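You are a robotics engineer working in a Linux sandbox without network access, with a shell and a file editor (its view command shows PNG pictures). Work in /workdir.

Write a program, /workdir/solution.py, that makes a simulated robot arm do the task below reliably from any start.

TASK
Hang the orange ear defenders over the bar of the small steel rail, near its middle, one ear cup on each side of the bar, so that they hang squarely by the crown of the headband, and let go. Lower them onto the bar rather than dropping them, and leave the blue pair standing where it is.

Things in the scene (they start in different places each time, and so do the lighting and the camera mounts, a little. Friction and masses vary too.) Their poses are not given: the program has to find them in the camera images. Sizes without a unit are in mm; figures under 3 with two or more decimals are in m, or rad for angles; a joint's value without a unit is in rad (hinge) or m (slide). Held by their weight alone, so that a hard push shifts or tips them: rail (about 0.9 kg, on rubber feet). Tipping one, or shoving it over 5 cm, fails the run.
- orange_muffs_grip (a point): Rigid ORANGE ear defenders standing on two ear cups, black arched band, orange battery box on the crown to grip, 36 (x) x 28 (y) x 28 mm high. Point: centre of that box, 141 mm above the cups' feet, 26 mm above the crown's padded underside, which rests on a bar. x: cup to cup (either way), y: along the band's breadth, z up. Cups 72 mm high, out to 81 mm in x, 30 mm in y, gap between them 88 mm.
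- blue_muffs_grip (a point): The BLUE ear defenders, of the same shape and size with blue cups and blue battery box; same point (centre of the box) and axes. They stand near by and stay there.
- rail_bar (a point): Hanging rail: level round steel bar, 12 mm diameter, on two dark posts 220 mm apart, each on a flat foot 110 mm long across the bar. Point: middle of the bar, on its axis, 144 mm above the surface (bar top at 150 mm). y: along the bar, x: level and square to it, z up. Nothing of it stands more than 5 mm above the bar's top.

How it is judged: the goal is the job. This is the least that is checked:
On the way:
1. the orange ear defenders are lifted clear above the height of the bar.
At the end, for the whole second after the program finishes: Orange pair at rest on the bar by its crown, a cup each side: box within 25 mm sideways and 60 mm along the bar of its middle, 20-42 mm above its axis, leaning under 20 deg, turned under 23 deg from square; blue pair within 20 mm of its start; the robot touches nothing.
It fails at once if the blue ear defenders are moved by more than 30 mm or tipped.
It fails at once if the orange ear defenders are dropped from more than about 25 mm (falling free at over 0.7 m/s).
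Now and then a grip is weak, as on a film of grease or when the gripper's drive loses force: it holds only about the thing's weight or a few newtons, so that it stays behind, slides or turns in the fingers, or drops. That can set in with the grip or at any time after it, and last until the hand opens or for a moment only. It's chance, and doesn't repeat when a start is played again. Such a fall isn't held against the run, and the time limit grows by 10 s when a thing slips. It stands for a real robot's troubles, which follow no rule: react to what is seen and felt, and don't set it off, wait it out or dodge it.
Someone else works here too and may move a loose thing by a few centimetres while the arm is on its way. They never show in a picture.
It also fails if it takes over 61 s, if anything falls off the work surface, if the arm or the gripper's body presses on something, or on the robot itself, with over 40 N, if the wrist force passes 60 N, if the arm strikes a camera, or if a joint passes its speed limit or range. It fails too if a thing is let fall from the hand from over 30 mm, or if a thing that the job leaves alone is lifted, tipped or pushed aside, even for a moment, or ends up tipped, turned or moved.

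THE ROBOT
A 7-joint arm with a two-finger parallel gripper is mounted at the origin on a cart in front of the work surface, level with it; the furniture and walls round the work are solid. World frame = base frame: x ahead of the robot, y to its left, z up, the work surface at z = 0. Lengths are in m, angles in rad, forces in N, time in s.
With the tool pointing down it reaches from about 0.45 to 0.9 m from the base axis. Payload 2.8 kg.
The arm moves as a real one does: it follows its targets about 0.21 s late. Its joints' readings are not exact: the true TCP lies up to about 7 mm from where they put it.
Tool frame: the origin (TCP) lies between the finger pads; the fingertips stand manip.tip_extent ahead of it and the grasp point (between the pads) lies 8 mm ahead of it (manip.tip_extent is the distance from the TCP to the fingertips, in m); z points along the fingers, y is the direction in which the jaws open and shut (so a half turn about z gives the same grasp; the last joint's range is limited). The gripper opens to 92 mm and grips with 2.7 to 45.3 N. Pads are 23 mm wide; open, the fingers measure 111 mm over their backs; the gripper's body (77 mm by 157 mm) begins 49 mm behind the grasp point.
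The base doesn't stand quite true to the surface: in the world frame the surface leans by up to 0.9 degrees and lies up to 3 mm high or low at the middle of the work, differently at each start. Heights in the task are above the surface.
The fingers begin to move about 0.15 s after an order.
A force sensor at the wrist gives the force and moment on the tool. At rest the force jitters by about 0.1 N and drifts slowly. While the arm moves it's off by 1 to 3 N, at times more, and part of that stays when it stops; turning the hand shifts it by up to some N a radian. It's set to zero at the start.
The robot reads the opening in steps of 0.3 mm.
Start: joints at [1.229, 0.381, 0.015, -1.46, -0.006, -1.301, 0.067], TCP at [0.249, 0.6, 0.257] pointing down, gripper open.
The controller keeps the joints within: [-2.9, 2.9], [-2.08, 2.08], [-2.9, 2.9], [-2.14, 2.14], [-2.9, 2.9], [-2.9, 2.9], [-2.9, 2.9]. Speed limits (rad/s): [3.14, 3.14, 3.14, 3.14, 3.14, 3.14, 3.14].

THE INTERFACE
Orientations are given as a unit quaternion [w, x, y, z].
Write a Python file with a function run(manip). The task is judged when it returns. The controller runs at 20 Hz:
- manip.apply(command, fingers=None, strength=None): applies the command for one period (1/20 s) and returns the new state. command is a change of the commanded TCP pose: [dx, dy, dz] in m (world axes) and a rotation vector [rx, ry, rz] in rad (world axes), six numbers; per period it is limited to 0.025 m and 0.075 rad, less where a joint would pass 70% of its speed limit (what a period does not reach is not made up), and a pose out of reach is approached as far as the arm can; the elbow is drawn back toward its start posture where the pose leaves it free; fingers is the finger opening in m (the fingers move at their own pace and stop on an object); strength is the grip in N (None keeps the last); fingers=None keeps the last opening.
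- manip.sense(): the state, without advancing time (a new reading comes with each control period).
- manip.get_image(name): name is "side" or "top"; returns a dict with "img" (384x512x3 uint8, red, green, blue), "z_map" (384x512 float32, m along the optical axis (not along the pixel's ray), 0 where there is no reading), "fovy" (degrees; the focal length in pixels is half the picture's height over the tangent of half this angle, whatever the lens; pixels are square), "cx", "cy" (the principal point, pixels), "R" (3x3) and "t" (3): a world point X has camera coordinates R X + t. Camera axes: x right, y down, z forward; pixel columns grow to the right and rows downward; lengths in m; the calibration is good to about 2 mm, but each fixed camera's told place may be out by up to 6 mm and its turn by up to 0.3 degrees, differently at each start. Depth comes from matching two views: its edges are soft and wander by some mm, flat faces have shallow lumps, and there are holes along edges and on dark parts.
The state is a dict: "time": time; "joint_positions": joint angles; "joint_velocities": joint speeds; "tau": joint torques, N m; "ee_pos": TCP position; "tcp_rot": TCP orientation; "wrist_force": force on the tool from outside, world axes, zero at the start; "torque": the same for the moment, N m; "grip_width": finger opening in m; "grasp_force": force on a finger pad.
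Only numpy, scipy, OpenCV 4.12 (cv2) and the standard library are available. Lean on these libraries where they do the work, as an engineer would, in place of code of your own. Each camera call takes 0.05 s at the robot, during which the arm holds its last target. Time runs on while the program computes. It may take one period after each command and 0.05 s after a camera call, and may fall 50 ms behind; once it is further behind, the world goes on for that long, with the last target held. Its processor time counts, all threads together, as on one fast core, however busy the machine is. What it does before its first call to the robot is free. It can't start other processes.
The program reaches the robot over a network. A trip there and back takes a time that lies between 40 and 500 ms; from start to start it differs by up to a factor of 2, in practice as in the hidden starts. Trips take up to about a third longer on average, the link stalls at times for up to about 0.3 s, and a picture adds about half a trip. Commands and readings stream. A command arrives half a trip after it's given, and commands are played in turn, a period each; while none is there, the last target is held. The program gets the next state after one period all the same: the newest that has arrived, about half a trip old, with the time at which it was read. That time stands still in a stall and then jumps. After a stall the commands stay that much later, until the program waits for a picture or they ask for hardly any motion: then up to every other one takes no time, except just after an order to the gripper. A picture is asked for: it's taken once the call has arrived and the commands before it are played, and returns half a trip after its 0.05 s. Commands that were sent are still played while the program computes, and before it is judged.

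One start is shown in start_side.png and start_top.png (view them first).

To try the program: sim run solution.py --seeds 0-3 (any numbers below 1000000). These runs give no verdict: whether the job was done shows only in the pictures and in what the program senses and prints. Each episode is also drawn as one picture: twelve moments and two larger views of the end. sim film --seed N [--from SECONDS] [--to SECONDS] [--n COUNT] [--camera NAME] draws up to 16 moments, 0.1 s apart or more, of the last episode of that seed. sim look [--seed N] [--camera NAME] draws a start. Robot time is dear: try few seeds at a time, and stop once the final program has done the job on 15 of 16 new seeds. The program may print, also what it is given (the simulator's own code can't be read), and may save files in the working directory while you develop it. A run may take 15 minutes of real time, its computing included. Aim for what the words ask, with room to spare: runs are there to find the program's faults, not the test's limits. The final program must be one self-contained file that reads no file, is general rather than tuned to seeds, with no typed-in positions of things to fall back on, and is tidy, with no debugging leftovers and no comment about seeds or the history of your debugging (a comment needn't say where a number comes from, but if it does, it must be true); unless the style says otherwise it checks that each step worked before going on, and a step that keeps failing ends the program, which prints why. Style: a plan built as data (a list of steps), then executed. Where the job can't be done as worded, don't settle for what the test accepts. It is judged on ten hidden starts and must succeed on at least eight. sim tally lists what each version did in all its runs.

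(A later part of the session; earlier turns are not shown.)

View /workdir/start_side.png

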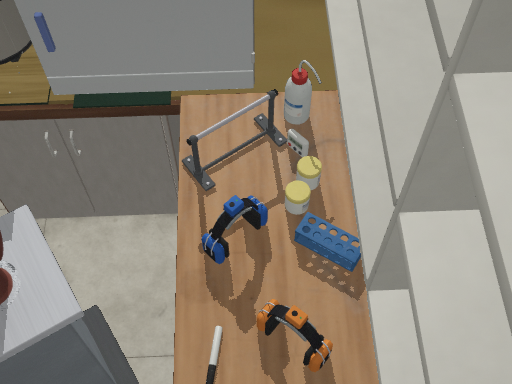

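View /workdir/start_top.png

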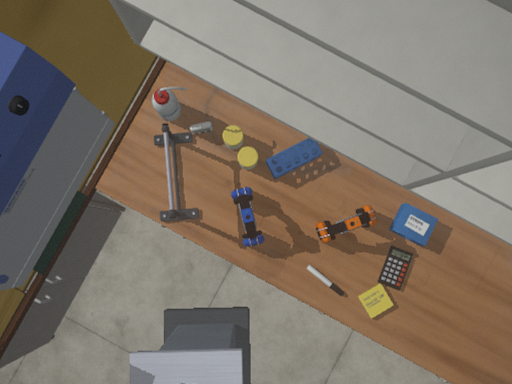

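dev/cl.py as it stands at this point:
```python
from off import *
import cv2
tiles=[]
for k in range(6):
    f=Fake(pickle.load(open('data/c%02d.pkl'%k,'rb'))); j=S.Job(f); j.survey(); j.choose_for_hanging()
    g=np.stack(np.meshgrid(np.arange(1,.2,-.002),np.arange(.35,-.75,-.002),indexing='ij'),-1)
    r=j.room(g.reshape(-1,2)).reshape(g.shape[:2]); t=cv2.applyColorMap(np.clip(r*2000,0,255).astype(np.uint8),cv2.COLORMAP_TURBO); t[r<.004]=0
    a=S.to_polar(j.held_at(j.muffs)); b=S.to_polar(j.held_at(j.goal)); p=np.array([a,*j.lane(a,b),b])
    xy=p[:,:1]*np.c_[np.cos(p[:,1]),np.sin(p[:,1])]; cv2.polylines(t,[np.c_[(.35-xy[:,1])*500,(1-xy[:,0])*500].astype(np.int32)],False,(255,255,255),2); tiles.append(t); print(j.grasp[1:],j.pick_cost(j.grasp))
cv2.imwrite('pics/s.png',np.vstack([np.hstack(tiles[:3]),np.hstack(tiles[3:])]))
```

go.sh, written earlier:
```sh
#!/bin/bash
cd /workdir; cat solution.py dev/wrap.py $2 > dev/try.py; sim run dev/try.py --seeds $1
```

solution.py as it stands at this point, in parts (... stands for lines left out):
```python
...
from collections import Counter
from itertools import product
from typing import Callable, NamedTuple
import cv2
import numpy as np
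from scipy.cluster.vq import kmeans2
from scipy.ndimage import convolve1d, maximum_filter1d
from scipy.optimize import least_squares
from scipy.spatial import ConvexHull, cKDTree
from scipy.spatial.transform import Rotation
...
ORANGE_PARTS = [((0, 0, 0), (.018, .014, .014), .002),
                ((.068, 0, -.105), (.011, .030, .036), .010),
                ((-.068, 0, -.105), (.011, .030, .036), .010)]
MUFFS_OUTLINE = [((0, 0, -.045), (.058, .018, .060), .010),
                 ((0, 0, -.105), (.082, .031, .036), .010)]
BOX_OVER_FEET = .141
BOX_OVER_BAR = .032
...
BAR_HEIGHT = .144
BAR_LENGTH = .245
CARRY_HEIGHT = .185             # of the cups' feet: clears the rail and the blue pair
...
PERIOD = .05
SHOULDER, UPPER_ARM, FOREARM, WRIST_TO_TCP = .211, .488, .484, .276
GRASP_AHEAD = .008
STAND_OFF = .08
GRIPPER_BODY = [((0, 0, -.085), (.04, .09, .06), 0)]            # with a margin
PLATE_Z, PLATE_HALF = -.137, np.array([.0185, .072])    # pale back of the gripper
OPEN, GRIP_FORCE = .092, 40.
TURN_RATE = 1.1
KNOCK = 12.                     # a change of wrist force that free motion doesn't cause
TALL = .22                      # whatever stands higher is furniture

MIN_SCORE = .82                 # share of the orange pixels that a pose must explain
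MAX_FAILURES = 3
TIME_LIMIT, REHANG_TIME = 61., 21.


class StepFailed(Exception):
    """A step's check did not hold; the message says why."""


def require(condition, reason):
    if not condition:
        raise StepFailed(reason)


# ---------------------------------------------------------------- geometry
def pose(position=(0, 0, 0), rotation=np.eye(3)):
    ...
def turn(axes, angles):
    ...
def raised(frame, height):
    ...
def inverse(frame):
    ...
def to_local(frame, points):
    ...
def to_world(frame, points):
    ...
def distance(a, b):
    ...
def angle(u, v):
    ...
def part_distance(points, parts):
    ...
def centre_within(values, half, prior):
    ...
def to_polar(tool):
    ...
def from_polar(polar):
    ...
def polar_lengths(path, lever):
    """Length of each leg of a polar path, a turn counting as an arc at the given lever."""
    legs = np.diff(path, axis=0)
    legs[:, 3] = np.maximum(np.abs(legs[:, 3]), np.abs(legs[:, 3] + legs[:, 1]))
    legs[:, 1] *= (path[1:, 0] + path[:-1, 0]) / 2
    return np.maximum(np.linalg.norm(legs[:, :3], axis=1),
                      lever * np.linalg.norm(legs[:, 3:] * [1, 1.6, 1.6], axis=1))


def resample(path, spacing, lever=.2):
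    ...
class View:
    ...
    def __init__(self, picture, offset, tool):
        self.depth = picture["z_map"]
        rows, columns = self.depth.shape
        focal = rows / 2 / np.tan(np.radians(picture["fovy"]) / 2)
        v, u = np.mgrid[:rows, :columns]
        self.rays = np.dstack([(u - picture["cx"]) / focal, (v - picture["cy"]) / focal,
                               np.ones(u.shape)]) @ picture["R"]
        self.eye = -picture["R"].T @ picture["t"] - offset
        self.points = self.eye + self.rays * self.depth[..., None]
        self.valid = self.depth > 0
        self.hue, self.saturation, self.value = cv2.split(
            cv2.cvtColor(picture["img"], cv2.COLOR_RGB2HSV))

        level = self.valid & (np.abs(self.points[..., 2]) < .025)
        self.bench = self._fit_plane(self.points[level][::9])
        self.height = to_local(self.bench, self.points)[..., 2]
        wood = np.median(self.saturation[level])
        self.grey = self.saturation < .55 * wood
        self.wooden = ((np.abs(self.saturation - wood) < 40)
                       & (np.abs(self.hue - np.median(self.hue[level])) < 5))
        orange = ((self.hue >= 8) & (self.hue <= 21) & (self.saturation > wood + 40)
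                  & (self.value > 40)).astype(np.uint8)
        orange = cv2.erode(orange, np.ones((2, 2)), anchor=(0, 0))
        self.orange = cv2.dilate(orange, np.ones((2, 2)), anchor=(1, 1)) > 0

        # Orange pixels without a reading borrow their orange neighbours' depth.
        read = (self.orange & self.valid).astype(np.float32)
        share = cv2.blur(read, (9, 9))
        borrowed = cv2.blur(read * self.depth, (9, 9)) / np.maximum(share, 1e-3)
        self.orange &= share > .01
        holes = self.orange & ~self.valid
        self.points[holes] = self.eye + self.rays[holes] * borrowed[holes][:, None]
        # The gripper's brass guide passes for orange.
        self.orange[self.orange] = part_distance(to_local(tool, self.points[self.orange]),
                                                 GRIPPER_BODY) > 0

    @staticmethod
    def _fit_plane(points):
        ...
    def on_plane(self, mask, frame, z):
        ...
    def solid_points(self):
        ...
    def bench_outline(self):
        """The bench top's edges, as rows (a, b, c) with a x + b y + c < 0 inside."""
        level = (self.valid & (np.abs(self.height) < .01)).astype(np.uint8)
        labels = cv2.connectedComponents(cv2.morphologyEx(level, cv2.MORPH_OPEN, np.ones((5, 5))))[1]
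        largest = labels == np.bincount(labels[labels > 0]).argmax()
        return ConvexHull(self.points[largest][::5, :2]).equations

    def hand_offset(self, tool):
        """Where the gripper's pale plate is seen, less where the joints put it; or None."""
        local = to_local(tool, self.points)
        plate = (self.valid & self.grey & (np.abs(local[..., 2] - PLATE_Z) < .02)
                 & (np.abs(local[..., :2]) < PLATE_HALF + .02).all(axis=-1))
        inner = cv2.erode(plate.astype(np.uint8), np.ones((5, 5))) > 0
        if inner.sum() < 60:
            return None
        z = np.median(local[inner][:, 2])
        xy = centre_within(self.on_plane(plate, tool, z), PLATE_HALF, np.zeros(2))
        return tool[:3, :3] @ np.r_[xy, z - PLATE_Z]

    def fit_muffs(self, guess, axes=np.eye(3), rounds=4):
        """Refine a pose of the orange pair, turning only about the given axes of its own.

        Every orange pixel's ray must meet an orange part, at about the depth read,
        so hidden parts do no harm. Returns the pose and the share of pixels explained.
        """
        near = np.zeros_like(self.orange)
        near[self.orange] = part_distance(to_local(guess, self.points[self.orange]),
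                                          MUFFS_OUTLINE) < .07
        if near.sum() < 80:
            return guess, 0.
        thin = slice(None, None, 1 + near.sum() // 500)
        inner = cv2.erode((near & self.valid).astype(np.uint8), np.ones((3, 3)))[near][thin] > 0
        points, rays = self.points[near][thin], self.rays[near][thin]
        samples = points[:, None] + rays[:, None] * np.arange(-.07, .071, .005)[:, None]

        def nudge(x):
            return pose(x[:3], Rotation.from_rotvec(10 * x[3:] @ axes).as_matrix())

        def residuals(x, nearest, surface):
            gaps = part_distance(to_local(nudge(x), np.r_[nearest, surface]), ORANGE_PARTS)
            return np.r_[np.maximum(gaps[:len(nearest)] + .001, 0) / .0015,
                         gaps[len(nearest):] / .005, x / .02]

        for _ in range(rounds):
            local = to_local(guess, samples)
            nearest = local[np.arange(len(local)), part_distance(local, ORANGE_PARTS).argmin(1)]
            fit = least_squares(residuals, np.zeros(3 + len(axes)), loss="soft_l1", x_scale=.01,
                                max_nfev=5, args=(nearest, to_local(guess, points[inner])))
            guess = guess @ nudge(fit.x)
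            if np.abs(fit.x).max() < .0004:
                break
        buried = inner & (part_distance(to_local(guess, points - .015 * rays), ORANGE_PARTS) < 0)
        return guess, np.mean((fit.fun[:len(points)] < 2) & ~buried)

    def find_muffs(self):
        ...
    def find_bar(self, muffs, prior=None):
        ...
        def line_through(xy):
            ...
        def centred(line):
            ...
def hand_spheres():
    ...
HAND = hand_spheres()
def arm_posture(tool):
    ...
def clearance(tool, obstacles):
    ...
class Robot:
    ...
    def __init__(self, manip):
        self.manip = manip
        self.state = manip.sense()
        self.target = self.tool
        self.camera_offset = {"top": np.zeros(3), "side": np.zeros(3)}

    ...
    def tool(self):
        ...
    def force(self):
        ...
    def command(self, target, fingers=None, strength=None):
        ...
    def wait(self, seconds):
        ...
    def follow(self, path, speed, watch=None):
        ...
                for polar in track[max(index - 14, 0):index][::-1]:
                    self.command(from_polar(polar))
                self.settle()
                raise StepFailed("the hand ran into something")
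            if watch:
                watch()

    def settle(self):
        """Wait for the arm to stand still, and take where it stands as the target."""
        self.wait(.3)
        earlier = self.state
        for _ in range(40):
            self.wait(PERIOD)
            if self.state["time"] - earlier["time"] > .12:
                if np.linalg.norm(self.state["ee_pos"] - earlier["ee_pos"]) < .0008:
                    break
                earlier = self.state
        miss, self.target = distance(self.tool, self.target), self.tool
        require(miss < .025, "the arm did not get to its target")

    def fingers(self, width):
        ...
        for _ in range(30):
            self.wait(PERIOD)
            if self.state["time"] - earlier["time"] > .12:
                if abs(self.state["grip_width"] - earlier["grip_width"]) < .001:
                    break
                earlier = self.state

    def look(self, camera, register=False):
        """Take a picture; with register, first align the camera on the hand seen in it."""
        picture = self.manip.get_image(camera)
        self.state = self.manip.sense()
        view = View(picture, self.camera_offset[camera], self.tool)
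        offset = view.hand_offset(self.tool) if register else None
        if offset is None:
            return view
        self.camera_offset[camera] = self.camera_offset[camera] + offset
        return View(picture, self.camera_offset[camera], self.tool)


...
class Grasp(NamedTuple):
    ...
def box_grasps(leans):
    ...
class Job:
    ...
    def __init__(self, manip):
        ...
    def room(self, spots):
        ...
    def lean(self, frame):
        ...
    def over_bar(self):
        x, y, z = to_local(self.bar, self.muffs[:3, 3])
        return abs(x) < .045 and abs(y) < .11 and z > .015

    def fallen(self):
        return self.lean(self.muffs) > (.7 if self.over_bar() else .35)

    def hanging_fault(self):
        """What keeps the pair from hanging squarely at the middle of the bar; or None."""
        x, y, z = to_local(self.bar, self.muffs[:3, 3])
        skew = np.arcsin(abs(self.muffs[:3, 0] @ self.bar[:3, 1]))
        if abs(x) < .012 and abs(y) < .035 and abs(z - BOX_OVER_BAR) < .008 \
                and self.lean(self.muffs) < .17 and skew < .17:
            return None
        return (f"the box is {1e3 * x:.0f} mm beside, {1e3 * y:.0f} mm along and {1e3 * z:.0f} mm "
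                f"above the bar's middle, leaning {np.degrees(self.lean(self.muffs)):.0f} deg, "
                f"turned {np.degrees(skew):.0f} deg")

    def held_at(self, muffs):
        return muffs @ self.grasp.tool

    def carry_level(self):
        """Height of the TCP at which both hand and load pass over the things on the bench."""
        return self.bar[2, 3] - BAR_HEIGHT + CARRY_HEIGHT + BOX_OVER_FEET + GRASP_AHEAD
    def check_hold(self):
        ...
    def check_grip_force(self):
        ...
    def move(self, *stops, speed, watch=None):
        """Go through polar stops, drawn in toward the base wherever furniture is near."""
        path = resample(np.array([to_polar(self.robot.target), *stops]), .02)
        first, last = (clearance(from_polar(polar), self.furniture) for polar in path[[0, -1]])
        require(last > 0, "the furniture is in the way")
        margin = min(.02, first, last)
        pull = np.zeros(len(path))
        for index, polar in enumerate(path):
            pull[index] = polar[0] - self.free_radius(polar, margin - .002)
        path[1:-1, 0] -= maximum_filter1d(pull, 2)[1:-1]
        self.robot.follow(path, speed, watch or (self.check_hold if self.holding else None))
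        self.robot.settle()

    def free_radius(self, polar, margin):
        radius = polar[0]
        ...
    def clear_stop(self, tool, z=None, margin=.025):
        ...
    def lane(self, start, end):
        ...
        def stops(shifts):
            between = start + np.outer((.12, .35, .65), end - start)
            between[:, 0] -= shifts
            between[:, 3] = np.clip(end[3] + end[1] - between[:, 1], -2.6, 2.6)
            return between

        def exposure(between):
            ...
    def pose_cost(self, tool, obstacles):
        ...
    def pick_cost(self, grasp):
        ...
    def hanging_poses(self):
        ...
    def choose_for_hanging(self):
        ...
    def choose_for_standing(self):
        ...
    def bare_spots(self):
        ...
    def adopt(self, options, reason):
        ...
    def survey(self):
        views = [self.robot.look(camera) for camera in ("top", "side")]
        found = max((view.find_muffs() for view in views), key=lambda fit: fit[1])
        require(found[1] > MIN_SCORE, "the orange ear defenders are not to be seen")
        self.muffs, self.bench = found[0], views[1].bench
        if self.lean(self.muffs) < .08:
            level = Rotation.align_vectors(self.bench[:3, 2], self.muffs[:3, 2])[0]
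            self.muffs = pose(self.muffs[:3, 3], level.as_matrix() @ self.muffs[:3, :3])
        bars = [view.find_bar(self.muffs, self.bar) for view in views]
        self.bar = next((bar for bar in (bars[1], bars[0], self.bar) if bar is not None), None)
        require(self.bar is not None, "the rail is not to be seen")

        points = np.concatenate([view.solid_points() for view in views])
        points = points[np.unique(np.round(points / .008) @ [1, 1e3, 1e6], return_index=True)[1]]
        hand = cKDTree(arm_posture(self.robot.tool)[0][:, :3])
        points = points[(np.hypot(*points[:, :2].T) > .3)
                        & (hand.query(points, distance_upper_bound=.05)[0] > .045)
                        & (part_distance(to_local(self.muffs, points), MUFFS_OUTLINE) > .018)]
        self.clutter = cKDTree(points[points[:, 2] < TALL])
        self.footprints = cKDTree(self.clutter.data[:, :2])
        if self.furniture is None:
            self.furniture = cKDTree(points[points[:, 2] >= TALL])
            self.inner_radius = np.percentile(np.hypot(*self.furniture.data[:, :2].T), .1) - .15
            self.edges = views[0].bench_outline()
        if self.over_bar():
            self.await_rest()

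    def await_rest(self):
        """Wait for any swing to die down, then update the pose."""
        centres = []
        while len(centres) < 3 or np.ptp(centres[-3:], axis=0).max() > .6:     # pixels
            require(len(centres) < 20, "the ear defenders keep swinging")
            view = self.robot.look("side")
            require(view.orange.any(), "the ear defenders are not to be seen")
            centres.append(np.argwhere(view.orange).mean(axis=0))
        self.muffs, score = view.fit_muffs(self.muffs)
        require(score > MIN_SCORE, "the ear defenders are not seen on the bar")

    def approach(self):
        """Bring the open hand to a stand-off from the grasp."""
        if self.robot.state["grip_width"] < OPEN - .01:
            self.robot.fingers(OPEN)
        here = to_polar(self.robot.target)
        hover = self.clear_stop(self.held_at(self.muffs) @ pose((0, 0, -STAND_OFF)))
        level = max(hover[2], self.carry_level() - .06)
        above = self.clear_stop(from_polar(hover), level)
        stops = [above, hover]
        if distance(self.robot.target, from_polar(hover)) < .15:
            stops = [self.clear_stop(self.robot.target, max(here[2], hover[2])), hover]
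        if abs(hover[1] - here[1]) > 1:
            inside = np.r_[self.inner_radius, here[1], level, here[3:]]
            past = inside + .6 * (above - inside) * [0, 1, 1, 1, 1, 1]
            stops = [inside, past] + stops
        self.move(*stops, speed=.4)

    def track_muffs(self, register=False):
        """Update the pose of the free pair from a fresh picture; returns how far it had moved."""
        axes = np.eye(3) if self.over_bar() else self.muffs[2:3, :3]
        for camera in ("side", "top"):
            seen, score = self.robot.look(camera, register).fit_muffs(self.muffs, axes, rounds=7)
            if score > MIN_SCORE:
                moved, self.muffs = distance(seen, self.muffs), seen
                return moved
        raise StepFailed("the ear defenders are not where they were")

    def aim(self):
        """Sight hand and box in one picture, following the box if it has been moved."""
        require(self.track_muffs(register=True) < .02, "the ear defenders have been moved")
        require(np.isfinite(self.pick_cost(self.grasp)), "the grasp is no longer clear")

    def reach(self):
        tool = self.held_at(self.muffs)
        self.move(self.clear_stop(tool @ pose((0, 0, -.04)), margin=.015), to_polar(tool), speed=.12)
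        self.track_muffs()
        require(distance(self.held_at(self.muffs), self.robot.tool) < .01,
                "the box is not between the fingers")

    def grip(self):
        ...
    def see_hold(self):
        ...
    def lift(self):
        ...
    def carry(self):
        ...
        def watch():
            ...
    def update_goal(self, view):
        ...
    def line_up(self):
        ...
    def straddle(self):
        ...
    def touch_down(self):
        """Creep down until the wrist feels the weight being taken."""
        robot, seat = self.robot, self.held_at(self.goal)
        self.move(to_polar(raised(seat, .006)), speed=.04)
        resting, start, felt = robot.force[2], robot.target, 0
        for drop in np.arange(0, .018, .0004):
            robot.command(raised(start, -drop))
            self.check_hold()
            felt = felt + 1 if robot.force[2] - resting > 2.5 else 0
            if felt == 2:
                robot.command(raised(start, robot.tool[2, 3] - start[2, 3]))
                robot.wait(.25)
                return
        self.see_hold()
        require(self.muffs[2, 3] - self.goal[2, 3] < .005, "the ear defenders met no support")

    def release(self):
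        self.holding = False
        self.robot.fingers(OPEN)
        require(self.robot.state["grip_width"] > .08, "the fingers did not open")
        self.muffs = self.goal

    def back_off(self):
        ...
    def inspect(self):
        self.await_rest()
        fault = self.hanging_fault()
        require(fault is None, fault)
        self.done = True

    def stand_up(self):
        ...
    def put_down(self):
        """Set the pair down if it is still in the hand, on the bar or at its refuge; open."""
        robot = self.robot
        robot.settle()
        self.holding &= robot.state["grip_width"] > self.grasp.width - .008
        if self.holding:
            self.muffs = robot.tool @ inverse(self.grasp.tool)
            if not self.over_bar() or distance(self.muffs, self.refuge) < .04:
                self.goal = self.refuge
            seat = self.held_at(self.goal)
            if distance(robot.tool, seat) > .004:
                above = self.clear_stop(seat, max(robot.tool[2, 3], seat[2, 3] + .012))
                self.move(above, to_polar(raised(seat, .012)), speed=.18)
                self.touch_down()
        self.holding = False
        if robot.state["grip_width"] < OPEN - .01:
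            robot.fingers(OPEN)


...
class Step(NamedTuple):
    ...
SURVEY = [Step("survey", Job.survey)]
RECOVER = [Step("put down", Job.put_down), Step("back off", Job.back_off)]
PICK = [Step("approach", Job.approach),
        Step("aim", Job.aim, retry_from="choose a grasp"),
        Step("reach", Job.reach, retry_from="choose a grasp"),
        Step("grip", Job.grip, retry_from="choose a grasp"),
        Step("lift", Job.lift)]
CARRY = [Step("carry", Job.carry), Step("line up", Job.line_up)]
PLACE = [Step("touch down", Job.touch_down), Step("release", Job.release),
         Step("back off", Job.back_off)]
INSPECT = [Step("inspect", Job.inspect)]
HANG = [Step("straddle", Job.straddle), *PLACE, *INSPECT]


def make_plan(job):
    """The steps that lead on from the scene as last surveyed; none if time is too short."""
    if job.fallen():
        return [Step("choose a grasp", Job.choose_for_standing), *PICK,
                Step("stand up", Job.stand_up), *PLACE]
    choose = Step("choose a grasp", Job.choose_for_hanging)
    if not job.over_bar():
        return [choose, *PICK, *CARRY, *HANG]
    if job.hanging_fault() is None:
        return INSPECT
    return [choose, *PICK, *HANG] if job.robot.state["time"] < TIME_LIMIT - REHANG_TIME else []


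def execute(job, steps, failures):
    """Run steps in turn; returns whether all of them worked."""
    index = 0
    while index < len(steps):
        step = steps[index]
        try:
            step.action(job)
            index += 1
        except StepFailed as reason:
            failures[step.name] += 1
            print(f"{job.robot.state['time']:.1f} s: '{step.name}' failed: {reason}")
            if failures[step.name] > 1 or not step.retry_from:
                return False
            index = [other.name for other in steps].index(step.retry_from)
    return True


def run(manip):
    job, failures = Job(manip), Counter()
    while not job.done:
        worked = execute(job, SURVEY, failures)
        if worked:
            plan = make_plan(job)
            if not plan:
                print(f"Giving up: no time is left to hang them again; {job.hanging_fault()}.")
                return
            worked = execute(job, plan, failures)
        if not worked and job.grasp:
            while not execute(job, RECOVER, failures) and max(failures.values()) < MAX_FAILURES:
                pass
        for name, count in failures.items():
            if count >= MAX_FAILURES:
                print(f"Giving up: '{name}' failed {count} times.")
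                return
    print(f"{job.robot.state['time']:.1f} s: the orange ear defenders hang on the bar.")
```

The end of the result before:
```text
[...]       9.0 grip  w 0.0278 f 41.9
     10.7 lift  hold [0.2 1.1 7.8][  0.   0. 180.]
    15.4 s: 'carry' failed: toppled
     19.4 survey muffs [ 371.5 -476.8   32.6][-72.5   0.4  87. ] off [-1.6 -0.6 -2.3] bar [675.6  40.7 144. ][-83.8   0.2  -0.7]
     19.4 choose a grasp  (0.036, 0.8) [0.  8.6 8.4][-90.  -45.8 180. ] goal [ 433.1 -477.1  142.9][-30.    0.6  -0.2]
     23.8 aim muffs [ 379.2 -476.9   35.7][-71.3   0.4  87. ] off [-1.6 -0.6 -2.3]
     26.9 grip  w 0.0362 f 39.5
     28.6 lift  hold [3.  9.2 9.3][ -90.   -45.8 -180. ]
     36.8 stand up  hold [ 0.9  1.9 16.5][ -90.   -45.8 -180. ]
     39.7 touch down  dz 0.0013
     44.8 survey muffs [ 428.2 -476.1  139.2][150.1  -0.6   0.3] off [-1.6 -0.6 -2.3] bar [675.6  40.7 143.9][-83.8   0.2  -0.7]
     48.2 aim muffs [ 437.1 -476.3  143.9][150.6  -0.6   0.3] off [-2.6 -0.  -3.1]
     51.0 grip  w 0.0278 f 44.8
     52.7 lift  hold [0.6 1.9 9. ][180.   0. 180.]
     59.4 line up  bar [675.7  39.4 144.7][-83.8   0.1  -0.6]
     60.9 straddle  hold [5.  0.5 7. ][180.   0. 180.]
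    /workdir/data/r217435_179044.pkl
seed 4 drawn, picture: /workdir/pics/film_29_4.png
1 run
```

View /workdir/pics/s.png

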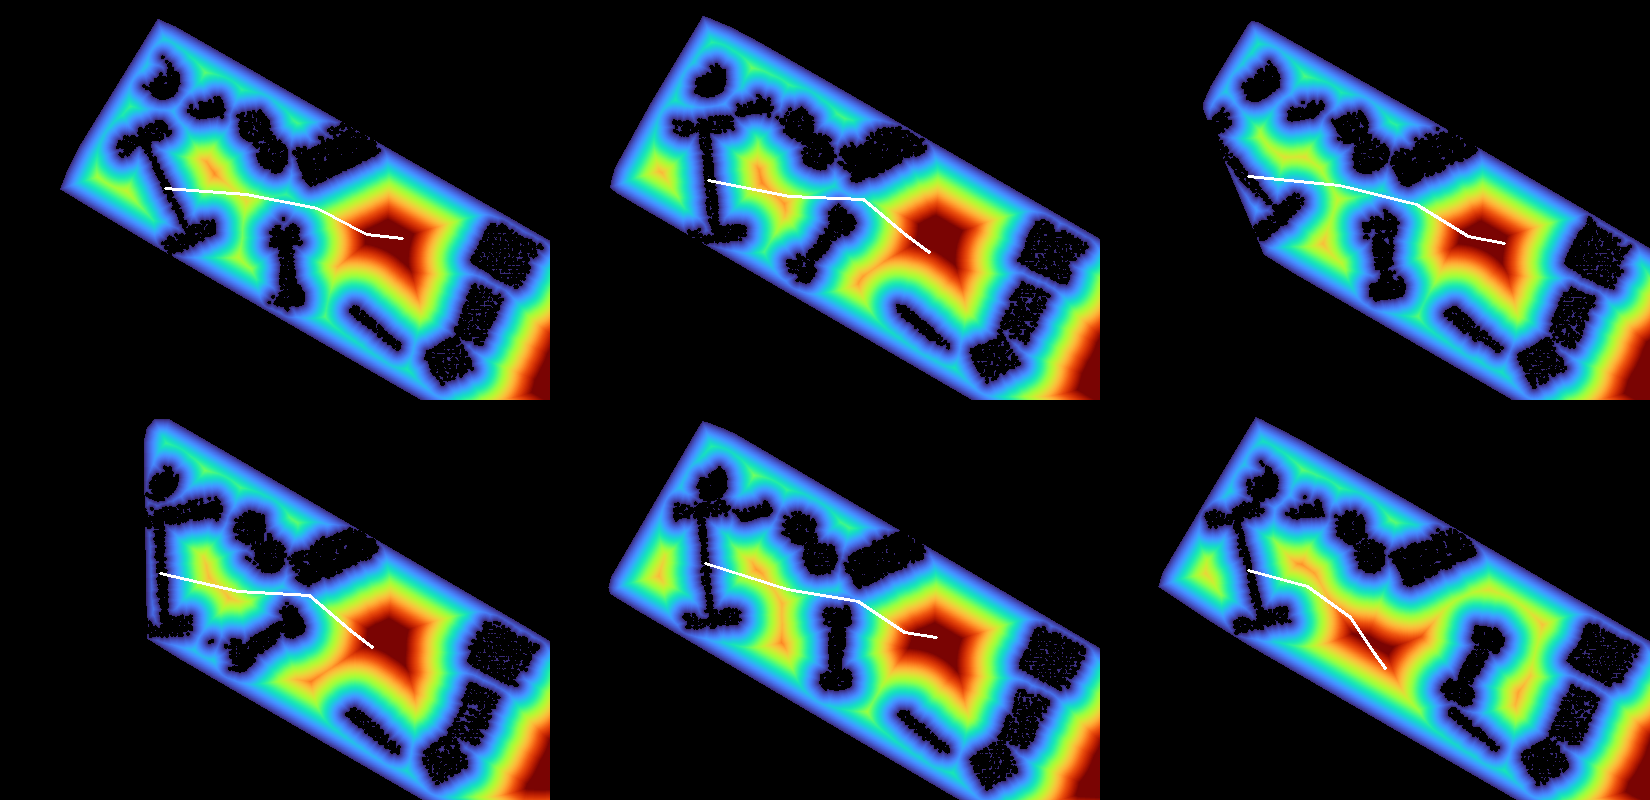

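```bash
cd /workdir; python3 - <<'E'
s=open('solution.py').read()
def rep(a,b):
    global s
    assert s.count(a)==1,a
    s=s.replace(a,b)
def between(a,b,new):
    global s
    i=s.index(a); j=s.index(b,i); s=s[:i]+new+s[j:]
rep('''def require(condition''','''class GiveUp(Exception):
    """The job can't be finished; the message says why."""


def require(condition''')
rep("TURN_RATE = 1.1","TURN_RATE = 1.25")
rep("[1, 1.6, 1.6]","[1, 1.4, 1.4]")
between('''        level = (self.valid & (np.abs(self.height) < .01))''','''    def hand_offset''','''        level = (self.valid & self.wooden & (np.abs(self.height) < .01)).astype(np.uint8)
        broad = cv2.morphologyEx(level, cv2.MORPH_OPEN, np.ones((7, 7))) > 0
        return ConvexHull(self.points[broad][::5, :2]).equations

''')
rep('''    def fit_muffs(self, guess''','''    def orange_near(self, muffs):
        near = self.orange.copy()
        near[near] = part_distance(to_local(muffs, self.points[near]), MUFFS_OUTLINE) < .07
        return near

    def fit_muffs(self, guess''')
rep('''        near = np.zeros_like(self.orange)
        near[self.orange] = part_distance(to_local(guess, self.points[self.orange]),
                                          MUFFS_OUTLINE) < .07
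''','''        near = self.orange_near(guess)
''')
rep('''                                                 GRIPPER_BODY) > 0
''','''                                                 GRIPPER_BODY) > 0
        self.orange_area = np.sum((borrowed[self.orange] / focal) ** 2)
''')
rep('''        found = max((view.find_muffs() for view in views), key=lambda fit: fit[1])
        require(found[1] > MIN_SCORE, "the orange ear defenders are not to be seen")
        self.muffs, self.bench = found[0], views[1].bench
''','''        fits = (view.find_muffs() for view in sorted(views, key=lambda view: -view.orange_area))
        found = next((seen for seen, score in fits if score > MIN_SCORE), None)
        require(found is not None, "the orange ear defenders are not to be seen")
        self.muffs, self.bench = found, views[1].bench
''')
rep('''            require(view.orange.any(), "the ear defenders are not to be seen")
            centres.append(np.argwhere(view.orange).mean(axis=0))
''','''            pixels = np.argwhere(view.orange_near(self.muffs))
            require(len(pixels), "the ear defenders are not seen on the bar")
            centres.append(pixels.mean(axis=0))
''')
rep('''        self.camera_offset = {''','''        self.opening = OPEN     # as last ordered
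        self.camera_offset = {''')
between('''    def settle(self''','''    def look(self''','''    def wait_steady(self, reading, tolerance, arrived):
        """Wait until a reading has stopped changing.

        Over the link an order may take a second to show, so a steady reading
        counts sooner than that only if arrived() holds.
        """
        start = earlier = self.state
        for _ in range(60):
            self.wait(PERIOD)
            if self.state["time"] - earlier["time"] > .12:
                steady = np.linalg.norm(self.state[reading] - earlier[reading]) < tolerance
                if steady and (arrived() or self.state["time"] - start["time"] > 1):
                    return
                earlier = self.state

    def settle(self):
        """Wait for the arm to stand still, and take where it stands as the target."""
        self.wait(.3)
        self.wait_steady("ee_pos", .0008, lambda: distance(self.tool, self.target) < .005)
        miss, self.target = distance(self.tool, self.target), self.tool
        require(miss < .025, "the arm did not get to its target")

    def fingers(self, opening):
        """Order an opening, unless it is ordered already, and wait for the fingers to stop."""
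        if opening != self.opening:
            self.opening, before = opening, self.state["grip_width"]
            self.command(self.target, opening, GRIP_FORCE)
            self.wait_steady("grip_width", .001, lambda: abs(self.state["grip_width"] - before) > .02)

''')
rep('''        if self.robot.state["grip_width"] < OPEN - .01:
            self.robot.fingers(OPEN)
''','''        self.robot.fingers(OPEN)
''')
rep('''        robot.settle()
        self.holding &= robot.state["grip_width"] > self.grasp.width - .008
        if self.holding:
            self.muffs''','''        if self.holding and robot.state["grip_width"] > self.grasp.width - .008:
            robot.settle()
            self.muffs''')
rep('''        if robot.state["grip_width"] < OPEN - .01:
            robot.fingers(OPEN)
''','''        robot.fingers(OPEN)
        robot.settle()
''')
rep("def track_muffs(self, register=False):","def track_muffs(self):")
rep("seen, score = self.robot.look(camera, register).fit_muffs(self.muffs, axes, rounds=7)","view = self.robot.look(camera, register=True)\n            seen, score = view.fit_muffs(self.muffs, axes, rounds=7)")
rep("self.track_muffs(register=True) < .02","self.track_muffs() < .025")
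rep('''        """Sight hand and box in one picture, following the box if it has been moved."""''','''        """Sight hand and box in one picture."""''')
rep('''    def reach(self):
''','''    def reach(self):
        """Bring the fingers round the box, and see that it is still there."""
''')
rep('''require(self.muffs[2, 3] - self.goal[2, 3] < .005, "the ear defenders met no support")''','''require(abs(self.muffs[2, 3] - self.goal[2, 3]) < .006, "the ear defenders met no support")''')
rep('''            between[:, 3] = np.clip(end[3] + end[1] - between[:, 1], -2.6, 2.6)
''','''            to_go = end[1] - between[:, 1]
            tilt = complex(*end[4:]) * np.exp(1j * to_go)
            between[:, 3:] = np.c_[np.clip(end[3] + to_go, -2.6, 2.6), tilt.real, tilt.imag]
''')
between('''    def hanging_fault''','''    def held_at''','''    def hanging(self):
        """Whether the pair hangs squarely at the middle of the bar, and how it hangs in words."""
        x, y, z = to_local(self.bar, self.muffs[:3, 3])
        lean, skew = self.lean(self.muffs), np.arcsin(abs(self.muffs[:3, 0] @ self.bar[:3, 1]))
        square = (abs(x) < .012 and abs(y) < .035 and abs(z - BOX_OVER_BAR) < .008
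                  and lean < .17 and skew < .17)
        return square, (f"the box is {1e3 * abs(x):.0f} mm beside, {1e3 * abs(y):.0f} mm along and "
                        f"{1e3 * z:.0f} mm above the bar's middle, leaning "
                        f"{np.degrees(lean):.0f} deg, turned {np.degrees(skew):.0f} deg")

''')
rep('''        fault = self.hanging_fault()
        require(fault is None, fault)
''','''        require(*self.hanging())
''')
s=s[:s.index('def make_plan')]+'''def make_plan(job):
    """The steps that lead on from the scene as last surveyed."""
    if job.fallen():
        return [Step("choose a grasp", Job.choose_for_standing), *PICK,
                Step("stand up", Job.stand_up), *PLACE, *SURVEY]
    choose = Step("choose a grasp", Job.choose_for_hanging)
    if not job.over_bar():
        return [choose, *PICK, *CARRY, *HANG]
    square, how = job.hanging()
    if square:
        return INSPECT
    if job.robot.state["time"] > TIME_LIMIT - REHANG_TIME:
        raise GiveUp(f"no time is left to hang them straighter; {how}")
    return [choose, *PICK, *HANG]


def execute(job, steps, failures):
    """Run steps in turn, counting failures by step; returns whether the last one was reached."""
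    index = 0
    while index < len(steps):
        step = steps[index]
        try:
            step.action(job)
            index += 1
        except StepFailed as reason:
            failures[step.name] += 1
            print(f"{job.robot.state['time']:.1f} s: '{step.name}' failed: {reason}")
            if failures[step.name] >= MAX_FAILURES:
                raise GiveUp(f"'{step.name}' keeps failing: {reason}") from reason
            if failures[step.name] > 1 or not step.retry_from:
                return False
            index = [other.name for other in steps].index(step.retry_from)
    return True


def run(manip):
    job, failures, plan = Job(manip), Counter(), SURVEY
    try:
        while not job.done:
            if not execute(job, plan, failures):
                plan = RECOVER + SURVEY if job.grasp else SURVEY
            elif not job.done:
                plan = make_plan(job)
        print(f"{job.robot.state['time']:.1f} s: hung; {job.hanging()[1]}.")
    except GiveUp as reason:
        print(f"Giving up: {reason}.")
        if job.holding:
            execute(job, RECOVER, Counter())
'''
open('solution.py','w').write(s)
E
python3 dev/cl.py
cat > dev/lean.py <<'E'
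_bg=box_grasps
def box_grasps(leans): return [g for g in _bg(leans) if g.lean>.4]
E
cat > dev/rehang.py <<'E'
def _off(job):
    del HOOK['touch down']
    job.goal=job.goal@pose((.016,.04,-.002))@turn('z',.2)
HOOK['touch down']=_off
E
cat > dev/weak.py <<'E'
def _w(job):
    del HOOK['carry']
    m=job.robot.manip; orig=m.apply; n=[0]
    def ap(c,f=None,st=None):
        n[0]+=1
        return orig(c,f,5. if n[0]==8 else st)
    m.apply=ap
HOOK['carry']=_w
E
dev/go.sh 7 dev/lean.py; dev/go.sh 5 dev/rehang.py; dev/go.sh 1 dev/weak.py
```

View /workdir/pics/s.png

```text
(0.028, 0) 0.008929425483674201
(0.028, 0) 0.017937841927749994
(0.028, 0) 1.6652294929102657e-05
(0.028, 0) 0.010909835951058901
(0.028, 0) 0.009930862940379521
(0.028, 0) 0.033519040658708046
seed 7: ran (32.21 s, 0.53 s of it while the program computed)
  peaks (forces smoothed over 0.04 s; joint_speed as a share of its limit): {'wrist_N': 9.07, 'joint_speed': 0.3}
  printed:
      0.8 survey muffs [ 523.8 -426.   136.7][ 7.7 -0.5  0.6] off [0. 0. 0.] bar [651.5  62.6 148.4][-77.6   0.5   0.6]
      0.8 choose a grasp  (0.028, 0.5) [-5.8 -0.  10.5][180.   28.6 180. ] goal [651.3  62.2 180.4][102.4  -0.5  -0.6]
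      7.2 aim muffs [ 527.3 -425.8  138.5][ 7.9 -0.5  0.6] off [-4.5 -0.6 -0.8]
     10.9 grip  w 0.0281 f 39.6
     13.4 lift  hold [-8.7 -4.4 11.6][180.   28.6 180. ]
     19.3 line up  bar [656.5  62.7 147.8][-77.7   0.6   0.5]
     22.0 straddle  hold [-13.8   4.5  13.4][180.   28.6 180. ]
     25.5 touch down  dz -0.0031
     30.8 inspect  rel [ 1.6 -0.4 31.2][178.4  -2.   -0.1]
    30.8 s: hung; the box is 2 mm beside, 0 mm along and 31 mm above the bar's middle, leaning 2 deg, turned 2 deg.
    /workdir/data/r217618_206894.pkl
seed 7 drawn, picture: /workdir/pics/film_30_7.png
1 run
seed 5: ran (51.58 s, 0.97 s of it while the program computed)
  peaks (forces smoothed over 0.04 s; joint_speed as a share of its limit): {'wrist_N': 10.0, 'joint_speed': 0.24}
  printed:
      0.7 survey muffs [ 463.6 -219.8  140.8][93.2 -0.8 -0. ] off [0. 0. 0.] bar [659.9  53.5 149.4][-75.4   0.8   0.2]
      5.9 aim muffs [ 465.9 -219.9  136.5][94.3 -0.8 -0. ] off [-2.6 -0.2  4.7]
      9.4 grip  w 0.0278 f 43.9
     11.2 lift  hold [-0.2 -0.8 10.6][180.   0. 180.]
     15.1 line up  bar [667.9  54.7 144.2][-75.1   0.9   0.2]
     17.8 straddle  hold [ 1.9 -0.9  7.3][180.   0. 180.]
     20.9 touch down  dz 0.0047
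     26.9 inspect  rel [-17.1 -40.6  30.6][-170.2   10.3   -1.7]
    26.9 s: 'inspect' failed: the box is 17 mm beside, 41 mm along and 31 mm above the bar's middle, leaning 10 deg, turned 10 deg
     31.4 survey muffs [624.8  61.5 174.6][114.8  10.6  -1.1] off [-3.4  0.1  5.6] bar [668.   54.4 144.5][-75.4   0.8   0.3]
     34.4 aim muffs [625.2  60.9 175.4][115.1  11.5   0.1] off [-3.9  1.2  4.4]
     37.7 grip  w 0.0281 f 40.1
     39.6 lift  hold [-1.3  0.3  9.8][180.   0. 180.]
     42.0 straddle  hold [-0.2  1.8  9.8][180.   0. 180.]
     45.2 touch down  dz -0.0014
     50.1 inspect  rel [ 1.6 -0.2 30.9][180.   -0.2  -0.5]
    50.1 s: hung; the box is 2 mm beside, 0 mm along and 31 mm above the bar's middle, leaning 1 deg, turned 0 deg.
    /workdir/data/r217711_180156.pkl
seed 5 drawn, picture: /workdir/pics/film_31_5.png
1 run
seed 1: ran (46.25 s, 0.83 s of it while the program computed)
  peaks (forces smoothed over 0.04 s; joint_speed as a share of its limit): {'wrist_N': 10.26, 'joint_speed': 0.28}
  printed:
      0.7 survey muffs [ 512.8 -459.5  135.1][-42.7   0.5  -0.6] off [0. 0. 0.] bar [645.4  52.8 135.5][-49.1   0.5  -0.7]
      5.8 aim muffs [ 511.5 -458.8  138.4][-42.4   0.5  -0.6] off [ 1.2 -1.2 -3.6]
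      9.2 grip  w 0.0278 f 47.7
     11.0 lift  hold [ 0.3 -0.   9.2][  0.   0. 180.]
    11.7 s: 'carry' failed: the grip is only 6 N
     22.1 survey muffs [ 512.1 -458.5  138.3][-42.5   0.6  -0.6] off [ 1.1 -1.1 -4.2] bar [649.7  57.8 140.1][-49.8   0.5  -0.7]
     24.8 aim muffs [ 512.  -459.3  137.9][-42.5   0.6  -0.6] off [ 1.3 -1.3 -3. ]
     28.2 grip  w 0.0284 f 45.0
     30.1 lift  hold [-1.8 -0.1  8.7][  0.   0. 180.]
     34.6 line up  bar [650.   57.4 138.5][-49.3   0.5  -0.6]
     37.2 straddle  hold [-2.9 -0.6  8.6][  0.   0. 180.]
     40.1 touch down  dz -0.0003
     44.8 inspect  rel [-0.2  0.2 31.9][-0.6 -0.  -0.2]
    44.8 s: hung; the box is 0 mm beside, 0 mm along and 32 mm above the bar's middle, leaning 0 deg, turned 1 deg.
    /workdir/data/r217813_183286.pkl
seed 1 drawn, picture: /workdir/pics/film_32_1.png
1 run
```

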